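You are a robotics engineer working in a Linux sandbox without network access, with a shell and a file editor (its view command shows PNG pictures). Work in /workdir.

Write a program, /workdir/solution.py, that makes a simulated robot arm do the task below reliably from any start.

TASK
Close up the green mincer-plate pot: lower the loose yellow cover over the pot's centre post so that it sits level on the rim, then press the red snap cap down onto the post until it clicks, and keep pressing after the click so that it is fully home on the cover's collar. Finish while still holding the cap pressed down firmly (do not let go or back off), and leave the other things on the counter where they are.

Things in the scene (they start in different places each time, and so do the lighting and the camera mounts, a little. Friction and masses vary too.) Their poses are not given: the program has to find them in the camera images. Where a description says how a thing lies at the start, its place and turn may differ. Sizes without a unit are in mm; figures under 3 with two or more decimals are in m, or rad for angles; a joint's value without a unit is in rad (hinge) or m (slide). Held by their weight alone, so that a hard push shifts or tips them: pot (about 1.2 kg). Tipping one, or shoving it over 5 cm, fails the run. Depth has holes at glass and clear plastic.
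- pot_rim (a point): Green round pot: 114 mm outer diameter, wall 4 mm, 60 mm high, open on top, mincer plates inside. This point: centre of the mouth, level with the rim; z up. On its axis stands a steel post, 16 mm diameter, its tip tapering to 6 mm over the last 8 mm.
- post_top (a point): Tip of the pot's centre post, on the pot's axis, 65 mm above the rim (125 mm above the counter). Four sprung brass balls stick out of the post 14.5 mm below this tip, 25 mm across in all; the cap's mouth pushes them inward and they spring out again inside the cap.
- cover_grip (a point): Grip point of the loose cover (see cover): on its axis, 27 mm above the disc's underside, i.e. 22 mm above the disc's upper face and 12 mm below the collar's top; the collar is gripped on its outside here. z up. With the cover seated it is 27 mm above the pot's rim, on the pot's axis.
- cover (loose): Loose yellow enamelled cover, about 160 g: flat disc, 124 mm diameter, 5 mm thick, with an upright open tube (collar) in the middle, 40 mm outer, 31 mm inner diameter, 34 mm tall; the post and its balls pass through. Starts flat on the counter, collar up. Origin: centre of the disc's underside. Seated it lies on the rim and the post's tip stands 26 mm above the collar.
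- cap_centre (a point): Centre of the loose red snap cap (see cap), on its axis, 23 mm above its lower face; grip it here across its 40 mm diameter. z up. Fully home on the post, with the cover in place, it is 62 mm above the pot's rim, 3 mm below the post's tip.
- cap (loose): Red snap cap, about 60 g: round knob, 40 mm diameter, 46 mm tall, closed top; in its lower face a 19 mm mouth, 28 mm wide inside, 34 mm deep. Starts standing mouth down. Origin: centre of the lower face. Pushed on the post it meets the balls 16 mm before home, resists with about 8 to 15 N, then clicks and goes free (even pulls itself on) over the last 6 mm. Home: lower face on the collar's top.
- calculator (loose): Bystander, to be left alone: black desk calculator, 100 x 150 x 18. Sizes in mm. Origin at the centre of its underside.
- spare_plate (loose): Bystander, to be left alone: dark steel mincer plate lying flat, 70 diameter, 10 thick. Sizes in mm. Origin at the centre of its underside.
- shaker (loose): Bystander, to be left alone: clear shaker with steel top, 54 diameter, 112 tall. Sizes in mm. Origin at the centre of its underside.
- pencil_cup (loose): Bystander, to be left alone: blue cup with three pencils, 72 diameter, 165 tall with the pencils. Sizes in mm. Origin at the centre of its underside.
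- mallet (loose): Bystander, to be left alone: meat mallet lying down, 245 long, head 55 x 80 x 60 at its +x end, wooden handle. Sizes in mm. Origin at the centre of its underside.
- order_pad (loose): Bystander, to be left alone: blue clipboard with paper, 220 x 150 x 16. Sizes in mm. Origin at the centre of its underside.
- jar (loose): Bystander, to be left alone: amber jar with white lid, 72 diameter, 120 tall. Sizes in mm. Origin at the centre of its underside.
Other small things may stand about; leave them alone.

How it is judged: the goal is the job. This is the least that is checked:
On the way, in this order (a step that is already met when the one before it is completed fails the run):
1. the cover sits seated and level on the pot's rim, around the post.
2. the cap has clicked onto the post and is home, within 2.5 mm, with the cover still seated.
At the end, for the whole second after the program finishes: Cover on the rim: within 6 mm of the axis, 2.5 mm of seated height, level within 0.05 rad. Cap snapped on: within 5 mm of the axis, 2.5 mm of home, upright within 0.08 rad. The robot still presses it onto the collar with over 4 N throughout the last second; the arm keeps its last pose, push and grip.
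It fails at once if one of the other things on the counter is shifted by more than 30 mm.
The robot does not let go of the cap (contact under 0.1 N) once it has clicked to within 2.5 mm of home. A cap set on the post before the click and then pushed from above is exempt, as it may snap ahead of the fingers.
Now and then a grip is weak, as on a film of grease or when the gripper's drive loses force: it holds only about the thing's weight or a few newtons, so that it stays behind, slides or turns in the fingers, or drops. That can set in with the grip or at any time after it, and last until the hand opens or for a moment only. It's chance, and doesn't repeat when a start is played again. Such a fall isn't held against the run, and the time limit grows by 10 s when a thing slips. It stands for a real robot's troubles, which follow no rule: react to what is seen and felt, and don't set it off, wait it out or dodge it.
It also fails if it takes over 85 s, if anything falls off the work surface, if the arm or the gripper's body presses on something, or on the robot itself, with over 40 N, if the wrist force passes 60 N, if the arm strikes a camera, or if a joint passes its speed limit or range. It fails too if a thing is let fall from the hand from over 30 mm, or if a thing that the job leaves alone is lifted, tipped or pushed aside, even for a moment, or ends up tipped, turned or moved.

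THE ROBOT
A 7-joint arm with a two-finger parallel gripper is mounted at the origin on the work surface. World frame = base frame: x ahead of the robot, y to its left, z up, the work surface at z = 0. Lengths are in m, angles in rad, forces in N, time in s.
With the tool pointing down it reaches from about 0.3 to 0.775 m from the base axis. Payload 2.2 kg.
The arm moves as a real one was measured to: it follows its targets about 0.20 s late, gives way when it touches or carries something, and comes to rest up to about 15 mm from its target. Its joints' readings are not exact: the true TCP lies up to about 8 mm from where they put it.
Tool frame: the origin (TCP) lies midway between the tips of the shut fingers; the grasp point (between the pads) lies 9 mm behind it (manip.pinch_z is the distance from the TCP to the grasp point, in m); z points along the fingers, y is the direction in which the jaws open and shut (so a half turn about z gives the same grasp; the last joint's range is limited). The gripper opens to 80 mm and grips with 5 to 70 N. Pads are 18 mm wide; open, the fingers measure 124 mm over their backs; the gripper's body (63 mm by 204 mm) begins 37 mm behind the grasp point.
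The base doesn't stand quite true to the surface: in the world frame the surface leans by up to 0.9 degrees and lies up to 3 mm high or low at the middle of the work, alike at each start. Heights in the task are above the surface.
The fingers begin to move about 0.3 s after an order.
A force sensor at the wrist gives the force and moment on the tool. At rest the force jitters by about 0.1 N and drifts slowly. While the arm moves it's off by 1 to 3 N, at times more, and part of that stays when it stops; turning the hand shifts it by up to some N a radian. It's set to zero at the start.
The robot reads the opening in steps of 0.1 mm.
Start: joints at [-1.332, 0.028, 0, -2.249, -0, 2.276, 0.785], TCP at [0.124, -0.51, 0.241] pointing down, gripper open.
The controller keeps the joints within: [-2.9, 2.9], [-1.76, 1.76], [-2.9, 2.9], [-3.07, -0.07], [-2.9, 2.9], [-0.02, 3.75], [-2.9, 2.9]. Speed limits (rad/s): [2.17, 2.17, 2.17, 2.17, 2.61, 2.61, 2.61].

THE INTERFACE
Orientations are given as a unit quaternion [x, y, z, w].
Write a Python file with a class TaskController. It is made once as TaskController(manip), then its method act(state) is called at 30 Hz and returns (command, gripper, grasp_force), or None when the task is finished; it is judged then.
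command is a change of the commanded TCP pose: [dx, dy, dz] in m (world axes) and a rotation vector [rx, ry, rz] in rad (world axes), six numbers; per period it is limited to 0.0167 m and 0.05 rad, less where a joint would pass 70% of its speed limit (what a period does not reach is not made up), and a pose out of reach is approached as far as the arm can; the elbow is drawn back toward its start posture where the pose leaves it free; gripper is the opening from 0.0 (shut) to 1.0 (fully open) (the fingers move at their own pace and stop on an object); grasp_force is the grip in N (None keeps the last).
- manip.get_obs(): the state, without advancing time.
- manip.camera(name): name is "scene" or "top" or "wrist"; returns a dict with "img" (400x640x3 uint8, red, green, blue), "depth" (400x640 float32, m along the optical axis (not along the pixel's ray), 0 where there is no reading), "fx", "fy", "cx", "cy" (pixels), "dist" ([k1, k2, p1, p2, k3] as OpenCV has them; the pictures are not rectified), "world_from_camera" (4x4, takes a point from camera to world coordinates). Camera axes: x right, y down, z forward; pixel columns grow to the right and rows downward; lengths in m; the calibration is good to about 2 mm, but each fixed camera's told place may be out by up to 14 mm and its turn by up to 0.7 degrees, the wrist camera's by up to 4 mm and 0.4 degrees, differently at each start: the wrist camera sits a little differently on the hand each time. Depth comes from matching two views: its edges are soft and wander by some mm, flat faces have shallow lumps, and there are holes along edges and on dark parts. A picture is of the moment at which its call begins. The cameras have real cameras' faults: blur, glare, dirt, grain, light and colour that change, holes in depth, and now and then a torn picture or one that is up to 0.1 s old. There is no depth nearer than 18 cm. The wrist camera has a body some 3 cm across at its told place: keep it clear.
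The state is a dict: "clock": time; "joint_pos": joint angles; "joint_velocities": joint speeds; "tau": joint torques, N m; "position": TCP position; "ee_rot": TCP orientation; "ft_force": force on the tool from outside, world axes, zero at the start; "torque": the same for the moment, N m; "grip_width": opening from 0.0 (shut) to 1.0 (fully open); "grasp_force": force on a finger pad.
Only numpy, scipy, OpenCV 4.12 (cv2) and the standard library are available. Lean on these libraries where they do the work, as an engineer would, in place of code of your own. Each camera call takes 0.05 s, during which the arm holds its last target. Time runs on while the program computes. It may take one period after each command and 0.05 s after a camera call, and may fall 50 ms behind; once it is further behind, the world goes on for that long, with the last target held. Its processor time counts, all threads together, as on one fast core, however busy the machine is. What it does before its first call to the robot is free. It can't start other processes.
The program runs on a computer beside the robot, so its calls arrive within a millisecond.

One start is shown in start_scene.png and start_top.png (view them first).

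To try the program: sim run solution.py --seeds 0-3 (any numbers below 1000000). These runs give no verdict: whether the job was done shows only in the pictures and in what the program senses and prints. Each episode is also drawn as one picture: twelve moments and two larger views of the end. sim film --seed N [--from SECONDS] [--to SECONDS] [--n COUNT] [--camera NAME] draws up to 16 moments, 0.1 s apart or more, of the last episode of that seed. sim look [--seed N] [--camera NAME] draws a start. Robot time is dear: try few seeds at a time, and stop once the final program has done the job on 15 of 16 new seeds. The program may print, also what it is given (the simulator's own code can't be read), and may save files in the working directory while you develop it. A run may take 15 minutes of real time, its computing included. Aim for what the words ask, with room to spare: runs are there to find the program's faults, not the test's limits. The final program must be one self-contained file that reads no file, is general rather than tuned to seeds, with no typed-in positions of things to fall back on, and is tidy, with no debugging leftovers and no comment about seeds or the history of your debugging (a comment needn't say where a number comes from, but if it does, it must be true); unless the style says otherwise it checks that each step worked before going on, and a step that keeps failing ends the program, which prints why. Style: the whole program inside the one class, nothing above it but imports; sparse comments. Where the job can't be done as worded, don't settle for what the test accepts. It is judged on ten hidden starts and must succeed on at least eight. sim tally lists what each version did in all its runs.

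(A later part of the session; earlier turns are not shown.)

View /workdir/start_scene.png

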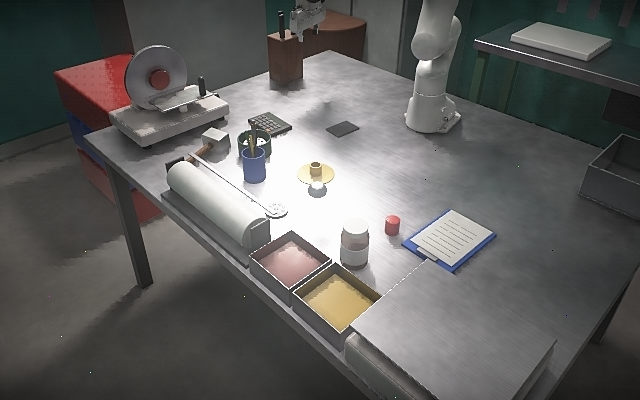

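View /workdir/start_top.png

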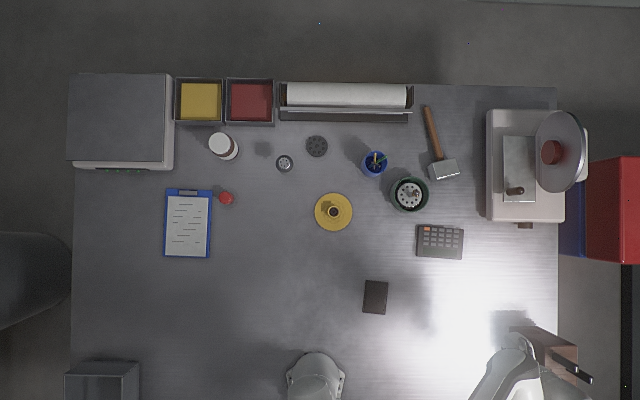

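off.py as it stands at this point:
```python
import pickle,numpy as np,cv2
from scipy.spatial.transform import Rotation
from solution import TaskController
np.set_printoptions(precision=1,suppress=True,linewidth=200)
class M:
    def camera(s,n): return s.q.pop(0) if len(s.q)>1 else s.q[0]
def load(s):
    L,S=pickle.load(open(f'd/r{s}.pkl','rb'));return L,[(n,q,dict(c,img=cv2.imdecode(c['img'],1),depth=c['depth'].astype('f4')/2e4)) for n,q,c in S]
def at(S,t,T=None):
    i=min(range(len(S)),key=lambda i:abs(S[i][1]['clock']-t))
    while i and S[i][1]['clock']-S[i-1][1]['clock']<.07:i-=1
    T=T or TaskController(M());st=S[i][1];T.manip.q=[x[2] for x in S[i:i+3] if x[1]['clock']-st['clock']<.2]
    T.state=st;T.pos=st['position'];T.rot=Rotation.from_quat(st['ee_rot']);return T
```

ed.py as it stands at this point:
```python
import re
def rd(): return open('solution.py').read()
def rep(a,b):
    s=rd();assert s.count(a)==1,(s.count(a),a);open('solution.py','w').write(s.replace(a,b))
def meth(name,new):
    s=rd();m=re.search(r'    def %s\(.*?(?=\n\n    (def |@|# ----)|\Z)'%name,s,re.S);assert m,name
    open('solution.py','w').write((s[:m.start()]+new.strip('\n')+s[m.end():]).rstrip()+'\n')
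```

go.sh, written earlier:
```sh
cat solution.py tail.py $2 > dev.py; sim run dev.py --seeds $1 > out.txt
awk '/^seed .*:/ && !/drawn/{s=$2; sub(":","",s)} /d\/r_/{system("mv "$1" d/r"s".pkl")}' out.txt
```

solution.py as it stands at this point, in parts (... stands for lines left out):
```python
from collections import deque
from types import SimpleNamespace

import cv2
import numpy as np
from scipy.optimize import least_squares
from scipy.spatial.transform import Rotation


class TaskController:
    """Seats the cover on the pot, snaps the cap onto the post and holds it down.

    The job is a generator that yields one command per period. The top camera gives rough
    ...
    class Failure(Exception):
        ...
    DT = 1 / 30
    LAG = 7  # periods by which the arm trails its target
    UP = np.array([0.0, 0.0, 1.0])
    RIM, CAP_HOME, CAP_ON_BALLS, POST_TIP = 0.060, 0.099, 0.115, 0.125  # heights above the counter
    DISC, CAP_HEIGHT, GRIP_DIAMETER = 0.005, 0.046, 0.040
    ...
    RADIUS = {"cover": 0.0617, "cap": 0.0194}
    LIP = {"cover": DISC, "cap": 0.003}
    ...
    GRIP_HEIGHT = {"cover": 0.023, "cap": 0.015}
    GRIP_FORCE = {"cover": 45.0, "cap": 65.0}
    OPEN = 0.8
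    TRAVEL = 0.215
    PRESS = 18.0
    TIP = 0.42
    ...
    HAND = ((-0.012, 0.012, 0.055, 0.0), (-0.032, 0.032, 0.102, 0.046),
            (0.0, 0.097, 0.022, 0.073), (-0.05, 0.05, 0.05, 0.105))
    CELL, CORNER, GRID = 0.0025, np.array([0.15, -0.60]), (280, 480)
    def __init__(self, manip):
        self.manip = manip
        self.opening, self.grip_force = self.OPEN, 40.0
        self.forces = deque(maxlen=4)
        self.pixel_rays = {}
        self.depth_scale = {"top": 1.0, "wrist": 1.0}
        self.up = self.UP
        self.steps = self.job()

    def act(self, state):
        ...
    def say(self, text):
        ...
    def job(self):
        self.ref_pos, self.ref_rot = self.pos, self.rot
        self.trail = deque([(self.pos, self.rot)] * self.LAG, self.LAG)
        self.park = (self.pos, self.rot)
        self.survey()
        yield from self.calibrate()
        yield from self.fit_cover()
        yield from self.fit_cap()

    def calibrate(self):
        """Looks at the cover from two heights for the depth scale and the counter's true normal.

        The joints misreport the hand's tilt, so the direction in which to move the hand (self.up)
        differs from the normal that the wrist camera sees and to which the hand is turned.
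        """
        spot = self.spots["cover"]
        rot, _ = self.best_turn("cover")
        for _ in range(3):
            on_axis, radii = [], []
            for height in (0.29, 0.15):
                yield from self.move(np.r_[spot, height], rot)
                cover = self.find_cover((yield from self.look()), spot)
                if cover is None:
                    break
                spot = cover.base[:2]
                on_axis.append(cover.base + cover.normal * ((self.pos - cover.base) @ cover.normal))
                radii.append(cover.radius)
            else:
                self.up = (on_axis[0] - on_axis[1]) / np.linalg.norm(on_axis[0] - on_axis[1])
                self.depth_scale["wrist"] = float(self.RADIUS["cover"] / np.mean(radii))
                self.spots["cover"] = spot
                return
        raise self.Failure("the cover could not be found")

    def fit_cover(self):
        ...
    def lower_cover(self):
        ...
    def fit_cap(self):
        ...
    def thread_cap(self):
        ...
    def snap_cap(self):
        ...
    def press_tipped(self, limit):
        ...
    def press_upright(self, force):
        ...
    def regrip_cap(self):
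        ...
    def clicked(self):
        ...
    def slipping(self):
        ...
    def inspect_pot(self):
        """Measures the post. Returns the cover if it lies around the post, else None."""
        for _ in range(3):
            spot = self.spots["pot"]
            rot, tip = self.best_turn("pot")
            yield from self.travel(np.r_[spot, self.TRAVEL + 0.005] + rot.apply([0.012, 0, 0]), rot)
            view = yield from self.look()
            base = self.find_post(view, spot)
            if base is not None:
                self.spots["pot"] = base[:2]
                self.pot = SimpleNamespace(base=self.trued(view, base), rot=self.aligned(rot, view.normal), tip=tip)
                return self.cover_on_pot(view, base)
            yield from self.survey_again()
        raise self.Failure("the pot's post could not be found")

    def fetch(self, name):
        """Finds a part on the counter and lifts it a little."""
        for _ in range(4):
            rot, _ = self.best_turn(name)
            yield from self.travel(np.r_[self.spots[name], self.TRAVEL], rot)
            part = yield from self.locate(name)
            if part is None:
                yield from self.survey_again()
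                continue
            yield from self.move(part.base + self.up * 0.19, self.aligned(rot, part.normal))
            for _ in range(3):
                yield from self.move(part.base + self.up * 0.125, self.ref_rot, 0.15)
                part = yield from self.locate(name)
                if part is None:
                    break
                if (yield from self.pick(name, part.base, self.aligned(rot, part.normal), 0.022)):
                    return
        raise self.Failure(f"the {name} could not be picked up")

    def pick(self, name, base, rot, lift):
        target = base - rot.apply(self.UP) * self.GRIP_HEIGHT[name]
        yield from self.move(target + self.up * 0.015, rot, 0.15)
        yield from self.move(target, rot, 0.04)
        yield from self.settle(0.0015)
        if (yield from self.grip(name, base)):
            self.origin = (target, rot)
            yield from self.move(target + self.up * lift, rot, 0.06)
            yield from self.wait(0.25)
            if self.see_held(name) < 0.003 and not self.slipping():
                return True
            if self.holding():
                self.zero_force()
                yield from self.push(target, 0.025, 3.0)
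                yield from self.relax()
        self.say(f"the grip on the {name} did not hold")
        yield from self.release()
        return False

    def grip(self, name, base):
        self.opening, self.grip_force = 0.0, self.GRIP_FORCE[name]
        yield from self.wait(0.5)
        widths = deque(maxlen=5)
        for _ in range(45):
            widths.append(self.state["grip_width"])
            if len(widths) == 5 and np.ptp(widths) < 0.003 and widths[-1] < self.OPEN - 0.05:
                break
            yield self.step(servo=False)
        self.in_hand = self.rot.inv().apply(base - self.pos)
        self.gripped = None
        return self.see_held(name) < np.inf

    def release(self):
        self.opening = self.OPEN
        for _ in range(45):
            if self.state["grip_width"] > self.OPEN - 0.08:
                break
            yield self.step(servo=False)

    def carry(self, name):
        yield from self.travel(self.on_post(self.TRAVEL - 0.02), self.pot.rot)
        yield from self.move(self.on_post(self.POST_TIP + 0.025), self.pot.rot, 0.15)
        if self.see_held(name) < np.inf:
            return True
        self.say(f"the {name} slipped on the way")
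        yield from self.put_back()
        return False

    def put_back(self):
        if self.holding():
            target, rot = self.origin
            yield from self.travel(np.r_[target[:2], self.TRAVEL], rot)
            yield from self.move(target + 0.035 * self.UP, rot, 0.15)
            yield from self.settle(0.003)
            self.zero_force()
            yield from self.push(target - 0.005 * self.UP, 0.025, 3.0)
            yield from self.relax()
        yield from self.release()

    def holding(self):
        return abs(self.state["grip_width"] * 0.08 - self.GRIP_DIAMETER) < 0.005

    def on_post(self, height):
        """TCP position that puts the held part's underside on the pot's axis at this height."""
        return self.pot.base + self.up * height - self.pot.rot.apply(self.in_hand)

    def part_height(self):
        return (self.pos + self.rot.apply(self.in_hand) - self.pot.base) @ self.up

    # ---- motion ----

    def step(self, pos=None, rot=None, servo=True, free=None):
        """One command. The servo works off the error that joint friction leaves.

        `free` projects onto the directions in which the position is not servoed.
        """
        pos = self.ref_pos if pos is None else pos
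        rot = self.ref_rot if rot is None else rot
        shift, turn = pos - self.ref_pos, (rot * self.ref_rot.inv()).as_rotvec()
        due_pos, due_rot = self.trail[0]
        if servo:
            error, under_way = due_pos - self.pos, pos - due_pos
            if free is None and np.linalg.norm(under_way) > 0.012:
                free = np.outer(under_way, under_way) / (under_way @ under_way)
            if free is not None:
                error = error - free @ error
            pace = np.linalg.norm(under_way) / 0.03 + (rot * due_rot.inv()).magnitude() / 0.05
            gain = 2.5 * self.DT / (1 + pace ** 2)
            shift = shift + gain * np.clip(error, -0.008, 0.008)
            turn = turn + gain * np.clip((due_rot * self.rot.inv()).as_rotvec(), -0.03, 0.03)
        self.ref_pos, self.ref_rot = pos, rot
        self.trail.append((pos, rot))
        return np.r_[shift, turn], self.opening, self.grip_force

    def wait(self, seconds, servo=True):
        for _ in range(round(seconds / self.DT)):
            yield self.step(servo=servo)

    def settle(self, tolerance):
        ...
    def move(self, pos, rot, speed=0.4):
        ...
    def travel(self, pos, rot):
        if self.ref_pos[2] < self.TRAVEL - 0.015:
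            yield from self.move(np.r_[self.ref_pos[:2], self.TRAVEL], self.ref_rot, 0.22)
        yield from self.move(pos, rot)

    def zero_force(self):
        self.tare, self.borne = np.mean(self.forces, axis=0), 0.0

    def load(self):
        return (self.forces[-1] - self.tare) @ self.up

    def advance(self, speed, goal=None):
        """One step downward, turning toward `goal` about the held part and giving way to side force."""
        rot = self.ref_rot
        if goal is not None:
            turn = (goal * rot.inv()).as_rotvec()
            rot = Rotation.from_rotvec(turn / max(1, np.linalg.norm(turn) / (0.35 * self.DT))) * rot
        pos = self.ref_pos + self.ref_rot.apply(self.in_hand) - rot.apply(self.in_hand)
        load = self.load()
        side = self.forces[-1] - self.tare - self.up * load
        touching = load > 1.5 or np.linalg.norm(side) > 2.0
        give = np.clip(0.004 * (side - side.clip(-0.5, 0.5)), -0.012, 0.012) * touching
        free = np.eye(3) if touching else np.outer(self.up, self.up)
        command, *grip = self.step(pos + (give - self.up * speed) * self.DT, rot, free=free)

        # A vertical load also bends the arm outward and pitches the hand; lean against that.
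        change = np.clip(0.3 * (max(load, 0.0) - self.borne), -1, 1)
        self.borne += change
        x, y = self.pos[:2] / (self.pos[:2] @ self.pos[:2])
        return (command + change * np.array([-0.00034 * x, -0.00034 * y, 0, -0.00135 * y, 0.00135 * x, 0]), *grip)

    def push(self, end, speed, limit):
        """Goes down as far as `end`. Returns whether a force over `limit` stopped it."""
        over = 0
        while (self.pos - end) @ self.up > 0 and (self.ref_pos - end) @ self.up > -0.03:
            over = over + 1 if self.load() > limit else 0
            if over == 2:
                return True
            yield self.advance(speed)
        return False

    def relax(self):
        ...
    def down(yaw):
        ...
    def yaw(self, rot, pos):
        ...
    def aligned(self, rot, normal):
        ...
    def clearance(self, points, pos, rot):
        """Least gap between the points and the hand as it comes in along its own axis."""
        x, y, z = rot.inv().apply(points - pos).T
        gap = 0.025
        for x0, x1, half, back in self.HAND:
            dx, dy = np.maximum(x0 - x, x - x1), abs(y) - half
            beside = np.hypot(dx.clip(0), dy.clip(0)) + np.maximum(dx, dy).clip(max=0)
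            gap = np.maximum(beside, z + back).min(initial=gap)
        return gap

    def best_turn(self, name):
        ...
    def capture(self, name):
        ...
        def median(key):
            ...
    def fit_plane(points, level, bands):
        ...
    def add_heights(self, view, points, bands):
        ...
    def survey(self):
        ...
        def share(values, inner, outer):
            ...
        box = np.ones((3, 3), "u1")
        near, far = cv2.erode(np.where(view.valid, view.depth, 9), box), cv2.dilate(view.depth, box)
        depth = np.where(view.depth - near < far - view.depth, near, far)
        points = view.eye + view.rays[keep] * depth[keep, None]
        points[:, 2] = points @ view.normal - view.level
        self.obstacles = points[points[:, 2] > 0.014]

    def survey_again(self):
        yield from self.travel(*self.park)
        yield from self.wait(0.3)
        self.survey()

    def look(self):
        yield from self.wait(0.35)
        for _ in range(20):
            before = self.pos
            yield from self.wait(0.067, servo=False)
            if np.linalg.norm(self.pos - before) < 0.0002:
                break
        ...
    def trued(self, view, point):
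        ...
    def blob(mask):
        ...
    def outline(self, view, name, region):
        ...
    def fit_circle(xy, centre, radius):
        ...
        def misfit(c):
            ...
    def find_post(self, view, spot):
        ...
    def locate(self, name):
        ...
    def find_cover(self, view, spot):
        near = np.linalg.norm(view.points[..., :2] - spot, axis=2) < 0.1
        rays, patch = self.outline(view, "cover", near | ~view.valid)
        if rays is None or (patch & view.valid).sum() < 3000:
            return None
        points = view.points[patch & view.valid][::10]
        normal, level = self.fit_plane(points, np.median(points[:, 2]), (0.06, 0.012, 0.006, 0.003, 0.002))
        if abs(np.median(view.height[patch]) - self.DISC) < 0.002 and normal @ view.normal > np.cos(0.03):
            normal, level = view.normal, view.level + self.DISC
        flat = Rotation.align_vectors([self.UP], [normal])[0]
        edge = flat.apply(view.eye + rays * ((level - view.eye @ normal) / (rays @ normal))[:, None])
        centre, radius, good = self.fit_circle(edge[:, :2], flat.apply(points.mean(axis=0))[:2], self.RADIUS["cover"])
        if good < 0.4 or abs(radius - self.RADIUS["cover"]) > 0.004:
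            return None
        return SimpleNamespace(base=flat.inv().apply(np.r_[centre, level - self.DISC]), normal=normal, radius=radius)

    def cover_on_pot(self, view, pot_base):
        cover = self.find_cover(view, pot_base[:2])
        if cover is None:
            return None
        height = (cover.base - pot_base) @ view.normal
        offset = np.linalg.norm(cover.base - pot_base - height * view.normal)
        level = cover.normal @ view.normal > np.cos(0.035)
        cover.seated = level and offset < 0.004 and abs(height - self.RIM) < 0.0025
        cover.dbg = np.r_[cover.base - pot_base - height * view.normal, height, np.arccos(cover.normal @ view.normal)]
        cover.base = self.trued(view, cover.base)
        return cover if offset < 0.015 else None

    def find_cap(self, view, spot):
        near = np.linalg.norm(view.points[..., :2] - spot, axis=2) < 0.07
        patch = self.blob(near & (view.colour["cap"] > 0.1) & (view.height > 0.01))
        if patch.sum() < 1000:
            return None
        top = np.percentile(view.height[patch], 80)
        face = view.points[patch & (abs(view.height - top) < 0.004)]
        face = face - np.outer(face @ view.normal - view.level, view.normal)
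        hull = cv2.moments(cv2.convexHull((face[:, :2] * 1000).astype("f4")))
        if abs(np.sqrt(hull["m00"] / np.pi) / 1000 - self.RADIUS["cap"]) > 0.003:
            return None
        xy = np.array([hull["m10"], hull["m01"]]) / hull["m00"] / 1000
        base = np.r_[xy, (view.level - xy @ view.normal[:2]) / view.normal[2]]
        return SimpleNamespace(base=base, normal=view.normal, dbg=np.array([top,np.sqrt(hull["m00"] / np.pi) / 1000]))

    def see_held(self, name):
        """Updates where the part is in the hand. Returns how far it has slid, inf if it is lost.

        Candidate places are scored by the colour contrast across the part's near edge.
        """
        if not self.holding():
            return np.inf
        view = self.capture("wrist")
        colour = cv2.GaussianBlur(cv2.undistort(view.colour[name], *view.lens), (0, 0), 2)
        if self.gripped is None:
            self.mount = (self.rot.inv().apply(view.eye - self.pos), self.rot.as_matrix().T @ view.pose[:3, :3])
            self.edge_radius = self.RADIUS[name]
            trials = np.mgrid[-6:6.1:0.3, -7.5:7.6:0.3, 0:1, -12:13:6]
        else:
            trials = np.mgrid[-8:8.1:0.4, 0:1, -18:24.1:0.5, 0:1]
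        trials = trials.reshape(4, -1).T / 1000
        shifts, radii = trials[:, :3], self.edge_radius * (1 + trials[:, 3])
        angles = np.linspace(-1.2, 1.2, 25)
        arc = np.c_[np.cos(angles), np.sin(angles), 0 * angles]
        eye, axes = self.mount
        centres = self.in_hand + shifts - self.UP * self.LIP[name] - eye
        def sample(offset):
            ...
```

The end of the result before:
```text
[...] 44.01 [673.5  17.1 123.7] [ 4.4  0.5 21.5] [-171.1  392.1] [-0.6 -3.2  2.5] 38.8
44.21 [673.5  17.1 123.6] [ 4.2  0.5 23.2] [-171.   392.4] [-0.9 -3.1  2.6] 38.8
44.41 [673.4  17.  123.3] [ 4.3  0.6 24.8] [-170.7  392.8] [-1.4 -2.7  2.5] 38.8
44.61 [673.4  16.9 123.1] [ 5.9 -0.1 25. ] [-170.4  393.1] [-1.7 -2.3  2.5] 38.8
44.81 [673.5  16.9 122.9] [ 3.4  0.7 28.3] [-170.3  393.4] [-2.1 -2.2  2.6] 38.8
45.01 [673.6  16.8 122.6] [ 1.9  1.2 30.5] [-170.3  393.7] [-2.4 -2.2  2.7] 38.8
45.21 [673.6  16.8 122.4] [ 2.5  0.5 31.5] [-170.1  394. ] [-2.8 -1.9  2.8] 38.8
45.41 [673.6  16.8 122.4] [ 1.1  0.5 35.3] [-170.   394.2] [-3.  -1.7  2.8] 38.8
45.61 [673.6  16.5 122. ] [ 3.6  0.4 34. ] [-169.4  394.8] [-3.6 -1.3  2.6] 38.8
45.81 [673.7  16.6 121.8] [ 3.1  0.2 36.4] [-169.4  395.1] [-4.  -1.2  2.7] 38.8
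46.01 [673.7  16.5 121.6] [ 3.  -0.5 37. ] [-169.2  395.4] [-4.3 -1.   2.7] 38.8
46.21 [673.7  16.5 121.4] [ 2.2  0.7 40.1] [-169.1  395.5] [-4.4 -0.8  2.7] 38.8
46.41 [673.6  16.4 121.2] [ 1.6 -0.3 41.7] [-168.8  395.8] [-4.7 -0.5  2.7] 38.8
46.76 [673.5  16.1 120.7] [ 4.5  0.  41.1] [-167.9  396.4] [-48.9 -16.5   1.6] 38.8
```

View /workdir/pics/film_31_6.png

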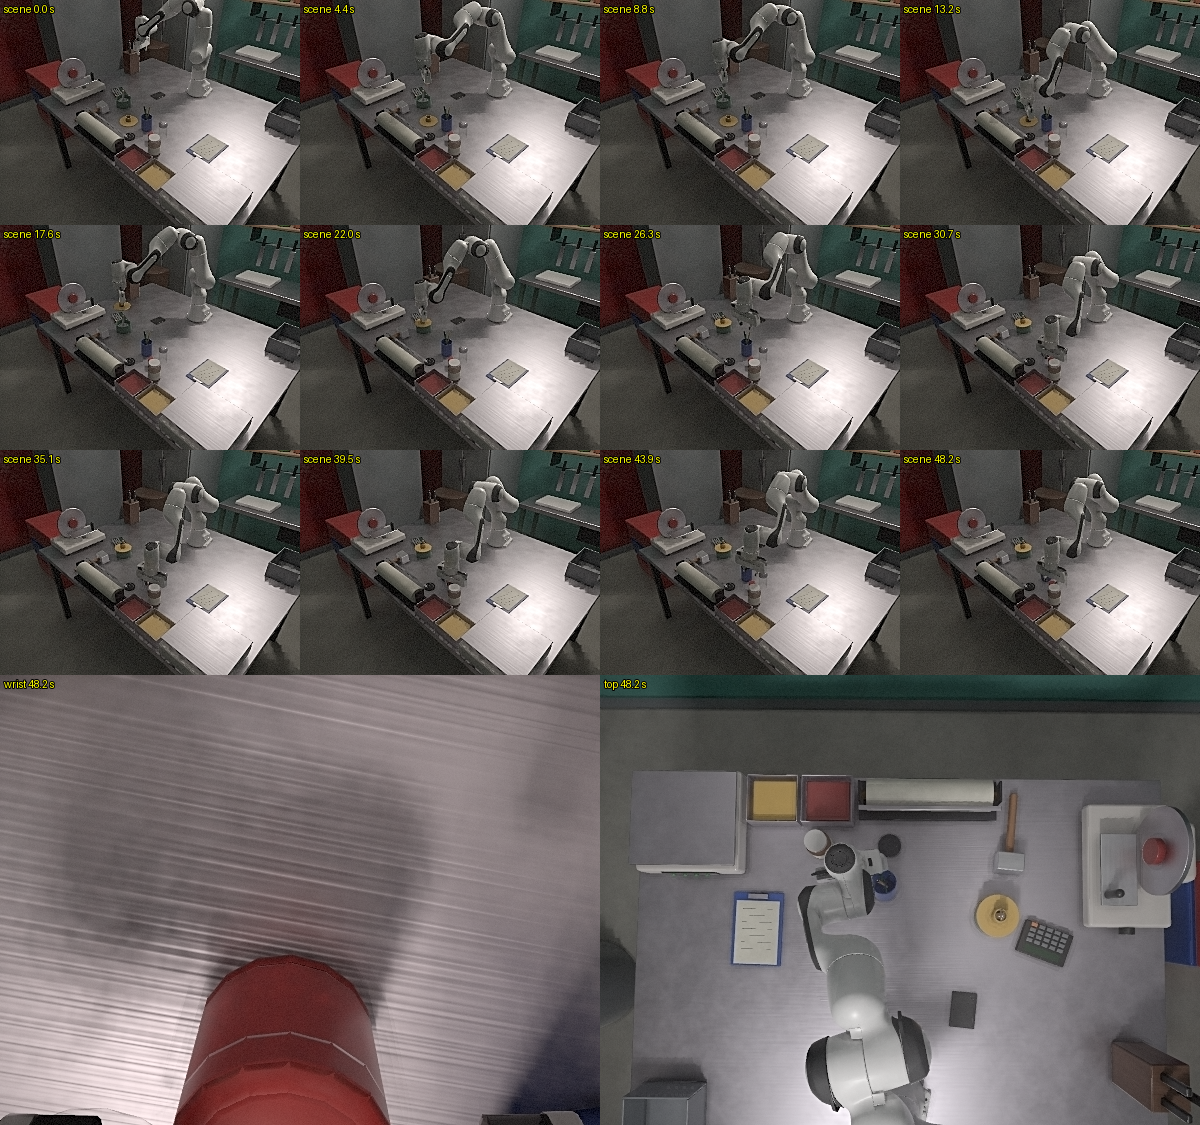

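```bash
cd /workdir; cat > tr.py <<'E'
from off import *
import sys
L,S=load(sys.argv[1])
for l in L[::int(sys.argv[4])]:
    if float(sys.argv[2])<l['clock']<float(sys.argv[3]):print('%.2f'%l['clock'],l['position']*1e3,(l['position']-l['ref'])*1e3,l['ft_force'],l['rerr']*1e3,round(l['grip_width']*80,1),round(l['grasp_force']))
E
python3 tr.py 5 9.5 20 4
```

```text
9.57 [660.2 -76.8 210.4] [-9.   1.8 -4.6] [-1.7 -2.7 -0.5] [ 20.4 -19.5  -5.1] 64.0 0
9.71 [663.4 -77.4 211.9] [-5.8  1.1 -3.1] [-0.5 -2.1  0.2] [ 18.3 -11.7  -2.1] 64.0 0
9.84 [665.5 -77.3 214. ] [-3.8  1.3 -1. ] [-1.5 -2.2  0.2] [ 17.5 -10.1  -0.6] 64.0 0
9.97 [666.  -77.2 214.6] [-3.2  1.4 -0.4] [-1.4 -2.1  0. ] [17.  -9.5 -0.2] 64.0 0
10.26 [666.2 -77.4 214.2] [-1.9  0.6  5.1] [-1.2 -2.4 -0.4] [20.  -2.2 -0.2] 64.0 0
10.39 [666.  -77.5 213.2] [ 0.6 -1.1 19.2] [-1.4 -2.5  0.4] [28.7 15.4  1.1] 64.0 0
10.53 [666.  -77.5 206.7] [ 1.1 -1.3 16.9] [-1.9 -2.   0.9] [22.8 20.1  6.9] 64.0 0
10.66 [665.6 -76.5 195.6] [ 0.6 -0.2 16.6] [-1.6 -1.7 -0.6] [16.3 19.5 13. ] 64.0 0
10.79 [665.7 -76.  186.6] [ 0.5  0.3 25.4] [-0.9 -2.  -0.1] [12.2 17.1 15.5] 64.0 0
10.93 [665.7 -76.4 174.6] [ 0.3  0.1 32.1] [-2.1 -1.8  0.8] [ 8.5 11.8 13.8] 64.0 0
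11.06 [665.1 -76.7 157.2] [-0.4 -0.2 27.7] [-0.2 -1.5  0.6] [ 6.1  9.3 11.1] 64.0 0
11.19 [664.6 -76.8 138.8] [-1.  -0.3 12.6] [-1.2 -2.  -0.5] [4.6 9.3 8.8] 64.0 0
11.32 [664.8 -76.9 126.7] [-0.8 -0.3  0.4] [-1.2 -2.2 -0.8] [3.4 9.  6.6] 64.0 0
11.46 [665.5 -76.8 123.8] [-0.1 -0.3 -2.4] [-1.7 -2.1 -0.3] [2.1 6.2 4.4] 64.0 0
11.59 [666.4 -76.7 124.2] [ 0.8 -0.1 -2.1] [-1.1 -1.7 -0. ] [0.7 2.  2.5] 64.0 0
11.72 [666.8 -76.6 124.3] [ 1.2 -0.  -1.6] [-1.6 -1.9  0. ] [-0.2  0.4  1.5] 64.0 0
12.01 [666.9 -76.7 124.4] [ 1.3 -0.2  4.8] [-1.6 -1.9 -0.1] [-1.1 -0.1  1.2] 64.0 0
12.14 [666.9 -76.8 124.2] [ 1.1 -0.3 18.2] [-1.6 -1.9  0.6] [-1.7 -0.7  0.9] 64.0 0
12.28 [666.3 -76.8 119.7] [ 0.4 -0.4 31.9] [-1.  -1.7  0.7] [-2.2 -2.1  0.5] 64.0 0
12.41 [665.1 -76.6 106.4] [-1.  -0.2 37.7] [-0.8 -2.   1.6] [-2.4 -1.8  0.1] 64.0 0
12.54 [663.9 -76.4  86.9] [-2.4 -0.1 34.5] [-1.1 -2.9 -0.4] [-2.1 -0.  -0.1] 64.0 0
12.68 [662.  -76.2  66.3] [-4.4  0.1 24.2] [-1.2 -2.6 -0.8] [-1.8  2.2 -0.1] 64.0 0
12.81 [660.1 -76.   50. ] [-6.3  0.3 10.4] [-1.2 -2.  -0.7] [-1.4  3.8  0. ] 64.0 0
12.94 [660.1 -76.   41.6] [-6.3  0.4  4.6] [-1.5 -2.4 -0.8] [-1.4  4.   0.2] 64.0 0
13.07 [662.3 -76.2  40. ] [-4.1  0.2  7.9] [-1.5 -2.2  0. ] [-1.7  1.6  0.4] 64.0 0
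13.21 [664.7 -76.4  39. ] [-1.8  0.  11.7] [-1.6 -2.1 -0.6] [-2.  -0.9  0.4] 64.0 0
13.34 [665.9 -76.5  35.1] [-0.6 -0.1 10.4] [-1.3 -1.7 -0. ] [-1.9 -1.2  0.5] 64.0 0
13.47 [666.4 -76.5  29.6] [-0.2 -0.1  4.9] [-1.6 -2.1  0.5] [-1.7 -0.4  0.5] 64.0 0
13.61 [666.7 -76.6  25.4] [ 0.2 -0.2  0.7] [-1.6 -1.7 -0.1] [-1.6  0.4  0.5] 64.0 0
13.74 [667.2 -76.7  23.7] [ 0.7 -0.3 -0.9] [-1.2 -2.6 -0.2] [-1.6  0.4  0.5] 64.0 0
13.88 [667.7 -76.7  23.7] [ 1.1 -0.3 -0.9] [-1.5 -2.5 -0.1] [-1.6 -0.2  0.5] 64.0 0
14.01 [668.  -76.7  23.9] [ 1.4 -0.3 -0.7] [-1.3 -2.2  0.2] [-1.7 -0.8  0.5] 57.9 0
14.14 [668.  -76.7  24. ] [ 1.4 -0.3 -0.7] [-1.5 -2.2  0.1] [-1.7 -0.8  0.5] 45.1 0
14.28 [668.  -76.7  24. ] [ 1.4 -0.3 -0.7] [-1.3 -2.4  0. ] [-1.9 -0.8  0.6] 39.2 45
14.56 [668.  -76.7  24. ] [ 1.5 -0.3 -2.2] [-1.4 -2.3  0.1] [-1.9 -0.8  0.6] 39.2 45
14.69 [668.  -76.7  24. ] [ 1.5 -0.3 -7.9] [-1.4 -2.3 -0. ] [-1.9 -0.8  0.6] 39.2 45
14.82 [668.1 -76.7  24. ] [  1.7  -0.4 -15.4] [-1.5 -2.3 -1.8] [-1.9 -1.1  0.6] 39.2 45
14.96 [668.8 -76.8  25.1] [  2.5  -0.5 -20. ] [-1.4 -2.1 -2. ] [-2.1 -3.   0.6] 39.2 45
15.09 [670.8 -77.   29.6] [  4.5  -0.7 -17.1] [-1.8 -1.  -2.3] [-2.9 -9.6  0.6] 39.2 45
15.22 [673.3 -77.3  35.6] [  7.  -1. -11.] [-2.6 -2.4 -1.8] [ -3.8 -17.5   0.6] 39.2 45
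15.36 [673.9 -77.3  39.9] [ 7.6 -1.1 -7. ] [-1.3 -2.3 -2.4] [ -4.  -17.4   0.6] 39.2 45
15.64 [672.5 -77.2  43.7] [  6.2  -1.  -10.4] [-1.5 -2.4 -2.3] [ -3.5 -11.    0.5] 39.2 45
15.78 [671.3 -77.1  45.8] [  5.   -0.9 -24.3] [-1.1 -2.4 -3.1] [-3.2 -6.9  0.4] 39.2 45
15.91 [670.7 -77.2  54.4] [  4.4  -0.9 -38.5] [-2.5 -2.6 -3. ] [-3.2 -3.3  0.1] 39.2 45
16.04 [671.3 -77.4  72.4] [  5.   -1.1 -47.8] [-1.7 -1.7 -2.8] [-3.7 -1.7 -0.3] 39.2 45
16.18 [672.1 -77.6  98.2] [  5.8  -1.3 -50.4] [-1.9 -2.7 -2.6] [-4.6 -1.5 -0.8] 39.2 45
16.31 [672.2 -77.7 128.2] [  5.9  -1.4 -46.7] [-1.  -2.8 -1.9] [-5.7 -1.5 -1.4] 39.2 45
16.44 [670.8 -77.6 158.2] [  4.5  -1.4 -38.1] [-0.7 -2.3 -2.3] [-6.7 -1.2 -2. ] 39.2 45
16.57 [668.2 -77.4 184.3] [  1.9  -1.1 -25.9] [-0.7 -1.5 -4.2] [-7.5 -0.7 -2.6] 39.2 45
16.71 [665.5 -77.2 203.9] [ -0.8  -0.9 -11.1] [-1.  -1.8 -1.1] [-8.1 -0.1 -3.1] 39.2 45
16.84 [663.6 -77.  215. ] [ 9.3 -0.4 -0.1] [-2.1 -2.2 -1. ] [-8.4  0.4  0.6] 39.2 45
16.98 [661.3 -76.8 217.1] [40.6  0.8  1.7] [ 0.6 -2.1 -0.3] [-8.4  2.6 11.8] 39.2 45
17.11 [646.3 -76.7 212.8] [73.5  2.4 -2.9] [ 0.9 -1.9 -2. ] [-7.2 20.5 26.1] 39.2 45
17.24 [616.4 -78.6 209.7] [95.8  2.  -6.3] [ 1.8 -2.4 -1.6] [-7.6 32.1 36.1] 39.2 45
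17.38 [572.9 -81.8 210.8] [97.5  0.1 -5.6] [-0.6 -2.2  1.3] [-6.5 40.3 37.1] 39.2 45
17.51 [522.9 -84.6 214.4] [76.1 -1.8 -2.2] [-1.9 -3.3 -0.5] [-2.9 45.9 28.7] 39.2 45
17.64 [477.5 -85.1 217.7] [37.5 -2.1  1.5] [-4.2 -2.7 -1.6] [ 1.8 46.4 14.9] 39.2 45
17.77 [448.  -83.1 219.7] [ 7.9 -0.  14.3] [-3.  -1.1 -3.5] [ 4.2 39.3  7.5] 39.2 45
17.91 [436.6 -80.8 217.6] [-3.7  2.3 30.4] [-1.6 -2.7 -1. ] [ 3.2 23.5  6.1] 39.2 45
18.04 [432.4 -79.7 206.4] [-8.   3.5 32.7] [-1.  -0.9 -0.1] [1.5 9.3 5.3] 39.2 45
18.32 [430.  -79.5 178.5] [-10.5   3.7   8.1] [-2.1 -1.4 -2.5] [0.9 6.2 4. ] 39.2 45
18.46 [430.6 -80.  175. ] [-10.    3.3  13. ] [-1.1 -1.9 -1.9] [0.7 6.  3.3] 39.2 45
18.59 [432.2 -80.8 173.1] [-8.4  2.5 18.1] [-0.8 -1.8 -1.7] [-0.4 -0.1  2.2] 39.2 45
18.73 [433.8 -81.7 167.4] [-6.8  1.6 12.7] [-1.4 -2.3 -1.6] [-1.2 -3.7  1. ] 39.2 45
18.86 [434.2 -82.3 160.9] [-6.5  1.   6.2] [-1.9 -1.6 -2.2] [-1.1 -1.6  0. ] 39.2 45
18.99 [435.2 -82.9 157. ] [-5.5  0.5  2.3] [-1.6 -1.7 -2.3] [-1.1  0.  -0.5] 39.2 45
19.12 [437.2 -83.4 155.2] [-3.4 -0.1  0.5] [-1.5 -2.  -2.4] [-1.3  0.2 -0.8] 39.2 45
19.26 [439.3 -83.9 154.5] [-1.4 -0.5  1.3] [-1.3 -2.1 -1.7] [-1.6  0.2 -0.9] 39.2 45
19.39 [440.8 -84.2 154.1] [ 0.  -0.8  6.9] [-1.4 -2.  -1.5] [-1.8 -0.2 -0.8] 39.2 45
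19.52 [441.5 -84.3 151.7] [ 0.7 -0.9 10.5] [-1.3 -2.5 -2.3] [-2.1 -1.4 -0.7] 39.2 45
19.66 [441.8 -84.3 146.6] [ 0.9 -0.8 11.4] [-1.3 -1.  -1.8] [-2.1 -0.6 -0.2] 39.2 45
19.79 [442.  -84.2 140.4] [ 1.1 -0.7 11.2] [-0.6 -1.2 -1.6] [-2.1  0.6  0.3] 39.2 45
19.93 [442.3 -84.  134.1] [ 1.2 -0.5 10.9] [-1.1 -2.2 -2. ] [-1.8  1.4  0.3] 39.2 45
```

```bash
cd /workdir; cat > p6.py <<'E'
from ed import *
rep("from scipy.spatial.transform","from scipy.spatial import cKDTree\nfrom scipy.spatial.transform")
rep("        self.park = (self.pos, self.rot)\n","")
rep("        self.up = self.UP\n","        self.up = self.UP\n        self.rising = 0.0\n        self.vertical_speed = 0.15\n")
rep('''        self.trail.append((pos, rot))
        return np.r_[shift, turn], self.opening, self.grip_force
''','''        self.trail.append((pos, rot))
        return np.r_[shift, turn] + reversal, self.opening, self.grip_force

    def lean(self, inward, pitch):
        """A change of command in the arm's vertical plane."""
        x, y = self.pos[:2] / np.linalg.norm(self.pos[:2])
        return np.array([-inward * x, -inward * y, 0, -pitch * y, pitch * x, 0])
''')
rep('''        self.ref_pos, self.ref_rot = pos, rot
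''','''
        # Friction throws the hand outward when the arm turns from sinking to rising.
        rising = np.clip(self.rising + (pos[2] - self.ref_pos[2]) / 0.007, -1, 1)
        reversal = self.lean(0.0035, 0.009) * (rising - self.rising)
        self.ref_pos, self.ref_rot, self.rising = pos, rot, rising
''')
rep('''    def step(self, pos=None, rot=None, servo=True, free=None):
        """One command. The servo works off the error that joint friction leaves.

        `free` projects onto the directions in which the position is not servoed.
        """''','''    def step(self, pos=None, rot=None, servo=True, free=None, touching=False):
        """One command. The servo works off the error that friction leaves, except along `free`."""''')
rep("free = np.outer(under_way, under_way) / (under_way @ under_way)","free = under_way / np.linalg.norm(under_way)")
rep("error = error - free @ error","error = (error - free * (free @ error)) * (not touching)")
rep("rising = np.clip(self.rising +","rising = self.rising if touching else np.clip(self.rising +")
meth('advance','''
    def advance(self, speed, goal=None):
        """One step downward, turning toward `goal` about the held part and giving way to side force."""
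        rot = self.ref_rot
        if goal is not None:
            turn = (goal * rot.inv()).as_rotvec()
            rot = Rotation.from_rotvec(turn / max(1, np.linalg.norm(turn) / (0.35 * self.DT))) * rot
        pos = self.ref_pos + self.ref_rot.apply(self.in_hand) - rot.apply(self.in_hand)
        load = self.load()
        change = np.clip(0.3 * (max(load, 0.0) - self.borne), -1, 1)
        self.borne += change

        # A tipped cap is pushed mostly along its own axis.
        slant = np.zeros(3) if goal is None else -0.7 * self.borne * (rot.apply(self.UP) + self.up) * [1, 1, 0]
        side = self.forces[-1] - self.tare - self.up * load - slant
        touching = load > 1.5 or np.linalg.norm(side) > 2.5
        give = np.clip(0.004 * (side - side.clip(-0.5, 0.5)), -0.012, 0.012) * touching
        command, *grip = self.step(pos + (give - self.up * speed) * self.DT, rot, free=self.up, touching=touching)

        # Allow for the arm's give: a vertical load also bends it outward and pitches the hand.
        command += self.lean(0.00034, 0.00135) * change / np.linalg.norm(self.pos[:2])
        command[:3] -= 0.0015 * (slant - self.slant)
        self.slant = slant
        return (command, *grip)
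''')
rep("self.tare, self.borne = np.mean(self.forces, axis=0), 0.0","self.tare, self.borne, self.slant = np.mean(self.forces, axis=0), 0.0, np.zeros(3)")
rep("self.ref_rot, 0.22)","self.ref_rot, 1.3 * self.vertical_speed)")
rep('''        yield from self.move(pos, rot)

''','''        yield from self.move(pos, rot)

    def reach_in(self, pos, rot):
        """Brings the open hand around a part. Returns False if it meets something on the way."""
        self.zero_force()
        back = -0.015 * rot.apply(self.UP)
        for stage in (self.move(pos + back, rot, self.vertical_speed), self.move(pos, rot, 0.04), self.settle(0.0015)):
            for command in stage:
                if np.linalg.norm(np.median(self.forces, axis=0) - self.tare) > 6.0:
                    self.say("the hand met something")
                    yield from self.move(self.pos + back, rot, 0.2)
                    return False
                yield command
        return True

''')
meth('survey_again','''
    def survey_again(self):
        side = np.copysign(1.0, self.pos[1])
        yield from self.travel(np.array([0.27, 0.33 * side, 0.28]), self.down(0.9 * side))
        yield from self.wait(0.3)
        self.survey()
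''')
rep('''        spot = self.spots["cover"]
        rot, _ = self.best_turn("cover")
        for _ in range(3):
''','''        for _ in range(3):
            spot, rot = self.spots["cover"], self.best_turn("cover").rot
''')
rep('''                return
        raise self.Failure("the cover could not be found")''','''                if self.up[2] > np.cos(0.035):
                    return
            yield from self.survey_again()
        raise self.Failure("the cover could not be found and measured")''')
rep('''            rot, tip = self.best_turn("pot")
            yield from self.travel(np.r_[spot, self.TRAVEL + 0.005] + rot.apply([0.012, 0, 0]), rot)
''','''            plan = self.best_turn("pot")
            yield from self.travel(np.r_[spot, self.TRAVEL + 0.005] + plan.rot.apply([0.012, 0, 0]), plan.rot)
''')
rep('''                self.pot = SimpleNamespace(base=self.trued(view, base), rot=self.aligned(rot, view.normal), tip=tip)
''','''                rot = self.aligned(plan.rot, view.normal)
                self.pot = SimpleNamespace(base=self.trued(view, base), rot=rot, tip=plan.tip)
''')
meth('best_turn','''
    def room(self, spot, own_radius, poses):
        """Least clearance of the hand, in these (height, orientation) poses, from what stands around."""
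        distance = np.linalg.norm(self.obstacles[:, :2] - spot, axis=1)
        points = self.obstacles[(distance > own_radius) & (distance < 0.2)]
        return [self.clearance(points, np.r_[spot, height], rot) for height, rot in poses]

    def best_turn(self, name):
        """The downward hand orientation with room around a thing; at the pot, also room to tip."""
        spot = self.mapped[name]
        turns = np.arange(-1.6, 3.1, 0.05)
        rots = [self.down(np.arctan2(spot[1], spot[0]) + turn) for turn in turns]
        height = self.RIM + self.GRIP_HEIGHT["cover"] if name == "pot" else self.GRIP_HEIGHT[name]
        gaps = np.array(self.room(spot, 0.032 if name == "cap" else 0.06, [(height, rot) for rot in rots]))
        tips = np.zeros(len(turns))
        if name == "pot":
            height = self.CAP_HOME + self.GRIP_HEIGHT["cap"]
            left, right = (self.room(spot, 0.06, [(height, rot * Rotation.from_euler("x", tip)) for rot in rots])
                           for tip in (self.TIP, -self.TIP))
            tips = np.where(np.greater_equal(left, right), self.TIP, -self.TIP)
            gaps = np.minimum(gaps, np.maximum(left, right))
        best = np.argmax(gaps - 0.003 * abs(turns))
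        return SimpleNamespace(rot=rots[best], tip=tips[best], gap=gaps[best])
''')
rep('''"""Least gap between the points and the hand as it comes in along its own axis."""''','''"""Least gap between the hand, coming in along its own axis, and the points or the limits of reach."""''')
rep("        gap = 0.025\n","        wrist = pos - 0.22 * rot.apply(self.UP)\n        gap = min(0.025, 0.23 - abs(np.linalg.norm(wrist[:2]) - 0.55))\n")
meth('fetch','''
    def fetch(self, name):
        """Finds a part on the counter and lifts it a little."""
        for _ in range(5):
            plan = self.best_turn(name)
            yield from self.travel(np.r_[self.spots[name], self.TRAVEL], plan.rot)
            self.vertical_speed = 0.15 if plan.gap > 0.015 else 0.06
            part = yield from self.locate(name)
            if part is not None and not part.upright:
                yield from self.stand_cap(part)
                continue
            for attempt in range(4):
                if part is None or not part.upright:
                    break
                rot = self.aligned(plan.rot, part.normal)
                if attempt == 0:
                    yield from self.move(part.base + self.up * 0.19, rot)
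                elif (yield from self.pick(name, part.base, rot, 0.022)):
                    return
                yield from self.move(part.base + self.up * 0.125, rot, max(self.vertical_speed, 0.1))
                part = yield from self.locate(name)
            yield from self.survey_again()
        raise self.Failure(f"the {name} could not be picked up")

    def stand_cap(self, cap):
        """Gives a fallen cap most of a quarter turn, mouth downward, and sets it on a free spot."""
        bearing = np.arctan2(cap.base[1], cap.base[0])
        yaw = bearing + (cap.heading - bearing + np.pi / 2) % np.pi - np.pi / 2
        rot, centre = self.down(yaw), cap.base + self.up * self.RADIUS["cap"]
        ahead = rot.apply([1.0, 0, 0])
        yield from self.move(cap.base + self.up * 0.19 + ahead * 0.11, rot)
        view = yield from self.look()
        sense = 1 if self.mouth_faces(view, cap, ahead) else -1

        slants = (0.5, 0.35, 0.65)
        grips = [rot * Rotation.from_euler("y", -sense * slant) for slant in slants]
        gaps = self.room(self.mapped["cap"], 0.04, [(centre[2] - 0.007, grip) for grip in grips])
        if max(gaps) < 0.002:
            raise self.Failure("the cap has fallen over where the hand cannot get at it")
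        slant, grip = slants[np.argmax(gaps)], grips[np.argmax(gaps)]
        target, back = centre + grip.apply([0, 0, 0.007]), grip.apply([0, 0, -0.19])
        yield from self.move(target + back, grip)
        held = yield from self.reach_in(target, grip)
        if held:
            yield from self.close("cap", centre)
        yield from self.move(target + back, grip, 0.2)
        if not self.holding():
            yield from self.release()
            yield from self.survey_again()
            return

        places = np.mgrid[0.42:0.56:0.02, -0.26:0.27:0.02].reshape(2, -1).T
        others = self.obstacles[np.linalg.norm(self.obstacles[:, :2] - self.mapped["cap"], axis=1) > 0.04]
        space = cKDTree(others[:, :2]).query(places)[0].clip(max=0.17)
        place = places[np.argmax(space - 0.05 * np.linalg.norm(places - centre[:2], axis=1))]
        rots = [self.down(np.arctan2(place[1], place[0]) + turn) * Rotation.from_euler("y", sense * (1.25 - slant))
                for turn in np.arange(-1.4, 2.9, 0.2)]
        gaps = self.room(place, 0.0, [(0.015, rot) for rot in rots], others)
        rot = rots[np.argmax([gap - 0.003 * (rot * grip.inv()).magnitude() for gap, rot in zip(gaps, rots)])]
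        target = np.r_[place, 0.012]
        yield from self.move(np.r_[self.ref_pos[:2], self.TRAVEL], grip)
        yield from self.move(target + rot.apply([0, 0, -0.1]) + self.UP * 0.12, rot)
        yield from self.set_down(target, rot)
        self.obstacles = others
        self.spots["cap"] = self.mapped["cap"] = place
''')
rep('''    def room(self, spot, own_radius, poses):
        """Least clearance of the hand, in these (height, orientation) poses, from what stands around."""
        distance = np.linalg.norm(self.obstacles[:, :2] - spot, axis=1)
        points = self.obstacles[(distance > own_radius) & (distance < 0.2)]
''','''    def room(self, spot, own_radius, poses):
        """The hand's clearance from what stands around a spot, for each (height, orientation)."""
        distance = np.linalg.norm(self.obstacles[:, :2] - spot, axis=1)
        points = self.obstacles[(distance > own_radius) & (distance < 0.2)]
''')
rep('''        others = self.obstacles[np.linalg''','''        self.obstacles = self.obstacles[np.linalg''')
rep("cKDTree(others[:, :2])","cKDTree(self.obstacles[:, :2])")
rep(" for rot in rots], others)"," for rot in rots])")
rep("        self.obstacles = others\n","")
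rep('''        held = yield from self.reach_in(target, grip)
        if held:
''','''        if (yield from self.reach_in(target, grip)):
''')
rep('''        yield from self.move(target + self.up * 0.015, rot, 0.15)
        yield from self.move(target, rot, 0.04)
        yield from self.settle(0.0015)
''','''        if not (yield from self.reach_in(target, rot)):
            return False
''')
rep("    def grip(self, name, base):\n","    def grip(self, name, base):\n        yield from self.close(name, base)\n        return self.see_held(name) < np.inf\n\n    def close(self, name, base):\n")
rep("        self.gripped = None\n        return self.see_held(name) < np.inf\n","        self.gripped = None\n")
meth('put_back','''
    def put_back(self):
        """Returns the part to where it was picked up or, if it has dropped, looks for it."""
        if self.holding():
            target, rot = self.origin
            yield from self.travel(np.r_[target[:2], self.TRAVEL], rot)
            yield from self.set_down(target, rot)
        else:
            self.opening = self.OPEN
            yield from self.survey_again()

    def set_down(self, target, rot):
        yield from self.move(target + 0.03 * self.up, rot, self.vertical_speed)
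        yield from self.settle(0.003)
        self.zero_force()
        yield from self.push(target - 0.005 * self.up, 0.025, 3.0)
        yield from self.relax()
        yield from self.release()
''')
rep("level - self.DISC]), normal=normal, radius=radius)","level - self.DISC]), normal=normal,\n                               radius=radius, upright=True)")
meth('find_cap','''
    def find_cap(self, view, spot):
        """The cap's topmost slice is a disc if it stands, a ring if upturned, oblong if it lies."""
        near = np.linalg.norm(view.points[..., :2] - spot, axis=2) < 0.07
        patch = self.blob(near & (view.colour["cap"] > 0.08) & (view.height > 0.01))
        if patch.sum() < 1000:
            return None
        near = np.linalg.norm(view.points[..., :2] - view.points[patch][:, :2].mean(axis=0), axis=2) < 0.04
        top = np.percentile(view.height[patch], 90)
        face = view.points[self.blob(near & (abs(view.height - top) < 0.004))]
        face = (face - np.outer(face @ view.normal - view.level, view.normal))[:, :2]
        hull = cv2.convexHull((face * 1000).astype("f4"))
        _, sides, angle = cv2.minAreaRect(hull)
        standing = min(sides) > 34
        if not (34 < max(sides) < (44 if standing else 52) and min(sides) > 15):
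            return None
        moments = cv2.moments(hull)
        xy = np.array([moments["m10"], moments["m01"]]) / moments["m00"] / 1000
        closed = np.mean(np.linalg.norm(face - xy, axis=1) < 0.007) > 0.05
        support = top - (self.CAP_HEIGHT if standing else self.GRIP_DIAMETER)
        base = np.r_[xy, (view.level - xy @ view.normal[:2]) / view.normal[2]]
        return SimpleNamespace(base=base + view.normal * support * (support > 0.003), normal=view.normal,
                               upright=standing and closed, heading=np.radians(angle + 90 * (sides[1] > sides[0])))

    def mouth_faces(self, view, cap, direction):
        """Whether the camera sees into the lying cap at the end that points this way."""
        cap = self.find_cap(view, cap.base[:2]) or cap
        sight = cap.base + view.normal * self.RADIUS["cap"] + direction * self.CAP_HEIGHT / 2 - view.eye
        miss = np.linalg.norm(np.cross(view.rays, sight), axis=2) / np.linalg.norm(view.rays, axis=2)
        return np.median(view.height[miss < 0.002]) < cap.base @ view.normal - view.level + 0.013
''')
rep("        cover.dbg = np.r_[cover.base - pot_base - height * view.normal, height, np.arccos(cover.normal @ view.normal)]\n","        cover.dbg = np.r_[offset, height]\n")
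E
python3 p6.py
sed -i "s/^_w('best_turn'.*/_w('best_turn',lambda s:'');_w('mouth_faces',lambda s:'')/; s/>83/>93/" tail.py
cat > show.sh <<'E'
grep -v -e locate -e settle -e 'pot None' -e find_post -e drawn -e "'gap': '25" -e 'push False' -e printed -e 'd/r_' out.txt | grep -v 'see_held [01]\.[0-9] .* g \(4[456]\|6[456]\) ' | sed "s/'base.*'seated/seated/; s/(forces smoothed.*limit)//"
E
sh go.sh 6-13; sh show.sh
```

```text
seed 6: ran (60.5 s, 0.37 s of it while the program computed)
  peaks : {'wrist_N': 42.36, 'joint_speed': 0.3}
      6.0 s     .calibrate None [-11.9   5.9 999.9] {'top': 1.0, 'wrist': 1.0062193325849675}
     21.7 s     .push True h 59.6 F [-0.2  0.1  4.5]
     25.1 s     .cover_on_pot {seated': 'True', 'dbg': '[ 0.3 60.5]'} 
     25.1 s  the cover is seated
     25.1 s     .best_turn {'rot': '', 'tip': '0.0', 'gap': '4.8'} 
     33.8 s     .see_held 0.0 [-1.1  1.  14.8] [211.4] w 38.3 g 67 h -0.1 F [-0.  -0.1 -0.5]
     34.8 s     .see_held 0.0 [-1.1  1.  14.8] [206.] w 38.7 g 12 h 17.8 F [-0.2 -0.1 -1.4]
     36.3 s  the grip on the cap did not hold
     43.5 s     .see_held 0.0 [-1.3  1.1 14.5] [184.3] w 38.3 g 67 h -0.1 F [ 0.6 -0.2 -0.1]
     44.5 s     .see_held 0.0 [-1.3  1.1 14.5] [197.8] w 38.3 g 67 h 17.9 F [ 0.1  0.1 -0.9]
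     50.4 s     .see_held 0.0 [-1.3  1.1 14.5] [256.2] w 38.3 g 67 h 174.2 F [ 1.9  1.7 -1.2]
     57.0 s     .press_tipped None h 105.7 borne 41 F [ 1.  -6.7 23.1]
     57.0 s     .see_held 0.0 [-1.3  1.1 14.5] [280.2] w 38.3 g 67 h 105.7 F [ 1.  -6.7 23.1]
     59.0 s     .see_held 0.0 [-1.3  1.1 14.5] [290.2] w 38.3 g 67 h 98.7 F [-1.3  0.3 18.6]
     59.0 s     .press_upright None h 98.7 borne 19 F [-1.3  0.3 18.6]
     59.0 s  the cap is home, held down with 19 N
seed 7: ran (49.58 s, 0.29 s of it while the program computed)
  peaks : {'wrist_N': 40.32, 'joint_speed': 0.33}
      7.0 s     .calibrate None [-11.3   4.  999.9] {'top': 1.0, 'wrist': 1.0058688858165716}
     24.7 s     .push True h 60.4 F [-0.9  0.3  4.4]
     28.1 s     .cover_on_pot {seated': 'True', 'dbg': '[ 2.  60.6]'} 
     28.1 s  the cover is seated
     46.1 s     .press_tipped None h 105.2 borne 38 F [-6.  -7.5 59.3]
     48.1 s     .press_upright None h 99.7 borne 18 F [-0.3  1.1 18.3]
     48.1 s  the cap is home, held down with 18 N
seed 8: ran (66.69 s, 0.44 s of it while the program computed)
  peaks : {'wrist_N': 40.12, 'joint_speed': 0.59}
      4.6 s     .calibrate None [-14.    5.4 999.9] {'top': 1.0, 'wrist': 1.004539727039467}
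     20.3 s     .push True h 59.2 F [-0.6 -0.1  4.4]
     23.7 s     .cover_on_pot {seated': 'True', 'dbg': '[ 1.7 60.3]'} 
     23.7 s  the cover is seated
     23.7 s     .best_turn {'rot': '', 'tip': '0.0', 'gap': '20.8'} 
     32.8 s     .see_held 0.0 [ 3.8 -1.7 14. ] [372.4] w 38.7 g 6 h -0.3 F [-0.  -0.1  0.2]
     33.8 s     .see_held 2.0 [ 3.8 -1.7 16. ] [383.2] w 38.7 g 6 h 16.2 F [ 0.5  0.3 -1. ]
     35.4 s  the grip on the cap did not hold
     63.2 s     .press_tipped None h 104.8 borne 33 F [ 5.6 -3.4  7.9]
     65.2 s     .press_upright None h 98.8 borne 19 F [-0.8  1.2 18.3]
     65.2 s  the cap is home, held down with 18 N
seed 9: ran (73.67 s, 0.3 s of it while the program computed)
  peaks : {'wrist_N': 39.61, 'joint_speed': 0.39}
      7.2 s     .calibrate None [  -7.4   -2.1 1000. ] {'top': 1.0, 'wrist': 1.0060716467835193}
     29.5 s     .push True h 58.6 F [-0.5  0.4  4.7]
     32.8 s     .cover_on_pot {seated': 'True', 'dbg': '[ 0.1 60.3]'} 
     32.8 s  the cover is seated
     32.8 s     .best_turn {'rot': '', 'tip': '0.0', 'gap': '12.9'} 
     44.1 s     .see_held 0.0 [ 0.5  1.1 14.6] [361.3] w 38.5 g 29 h -2.1 F [ 0.3 -0.1 -0.5]
     45.1 s     .see_held 0.0 [ 0.5  1.1 14.6] [359.4] w 38.5 g 29 h 16.1 F [ 0.5 -0.7 -0.8]
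     46.6 s  the grip on the cap did not hold
     70.1 s     .press_tipped None h 106.4 borne 33 F [ 6.   1.6 24.8]
     72.2 s     .press_upright None h 100.0 borne 18 F [-0.9  0.3 18.1]
     72.2 s  the cap is home, held down with 18 N
seed 10: ran (51.64 s, 0.19 s of it while the program computed)
  peaks : {'wrist_N': 37.76, 'joint_speed': 0.39}
      5.3 s     .calibrate None [-10.3   0.2 999.9] {'top': 1.0, 'wrist': 1.0054355013123732}
     24.2 s     .push True h 60.6 F [-0.8  0.4  4.3]
     27.5 s     .cover_on_pot {seated': 'True', 'dbg': '[ 1.2 60.5]'} 
     27.5 s  the cover is seated
     27.5 s     .best_turn {'rot': '', 'tip': '0.0', 'gap': '1.4'} 
     48.2 s     .press_tipped None h 104.8 borne 35 F [-2.2 -5.4 37.3]
     50.2 s     .press_upright None h 97.9 borne 19 F [-0.5  0.4 18.4]
     50.2 s  the cap is home, held down with 18 N
seed 11: ran (46.5 s, 0.12 s of it while the program computed)
  peaks : {'wrist_N': 44.35, 'joint_speed': 0.28}
      4.3 s     .calibrate None [-11.1   8.7 999.9] {'top': 1.0, 'wrist': 1.0036422959338513}
     20.8 s     .push True h 60.4 F [-0.6  0.1  4.4]
     24.2 s     .cover_on_pot {seated': 'True', 'dbg': '[ 2.5 60.4]'} 
     24.2 s  the cover is seated
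     43.0 s     .press_tipped None h 104.5 borne 38 F [ 3.3 -6.1 19.5]
     45.0 s     .press_upright None h 99.4 borne 18 F [ 0.1  0.8 18.7]
     45.0 s  the cap is home, held down with 19 N
seed 12: ran (66.31 s, 0.24 s of it while the program computed)
  peaks : {'wrist_N': 40.04, 'joint_speed': 0.38}
      8.0 s     .calibrate None [  -8.6    4.5 1000. ] {'top': 1.0, 'wrist': 1.0072430904862235}
     34.1 s     .push True h 59.9 F [-0.4  0.2  4.5]
     37.4 s     .cover_on_pot {seated': 'True', 'dbg': '[ 0.4 60.4]'} 
     37.4 s  the cover is seated
     48.7 s     .see_held 0.0 [-0.2 -0.6 14.2] [384.7] w 38.7 g 7 h 170.4 F [-0.3  0.6 -0.8]
     52.5 s     .press_tipped None h 117.9 borne 0 F [ 0.1  0.1 -0.3]
     52.5 s     .see_held 0.0 [-0.2 -0.6 14.2] [365.3] w 38.7 g 7 h 117.9 F [ 0.1  0.1 -0.3]
     54.9 s     .see_held 10.6 [-1.8 -0.6  3.7] [384.2] w 38.3 g 65 h 117.0 F [-0.1  0.7  2.1]
     54.9 s     .press_upright None h 117.0 borne 2 F [-0.1  0.7  2.1]
     54.9 s  the cap did not click
     54.9 s  the grip on the cap is weak, gripping it anew
     62.8 s     .press_tipped None h 103.2 borne 37 F [-8.3 -8.1 52. ]
     64.8 s     .press_upright None h 98.7 borne 19 F [-0.3  0.3 18.7]
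     64.8 s  the cap is home, held down with 19 N
seed 13: ran (53.11 s, 0.16 s of it while the program computed)
  peaks : {'wrist_N': 40.73, 'joint_speed': 0.39}
      7.2 s     .calibrate None [  -8.1    1.7 1000. ] {'top': 1.0, 'wrist': 1.0029542547151746}
     27.7 s     .push True h 59.3 F [-0.7  0.4  4.3]
     30.9 s     .cover_on_pot {seated': 'True', 'dbg': '[ 0.1 60.4]'} 
     30.9 s  the cover is seated
     49.6 s     .press_tipped None h 104.6 borne 36 F [ 1.1 -6.5 27.2]
     51.7 s     .press_upright None h 98.2 borne 19 F [-0.7  1.2 18.9]
     51.7 s  the cap is home, held down with 19 N
8 run
```

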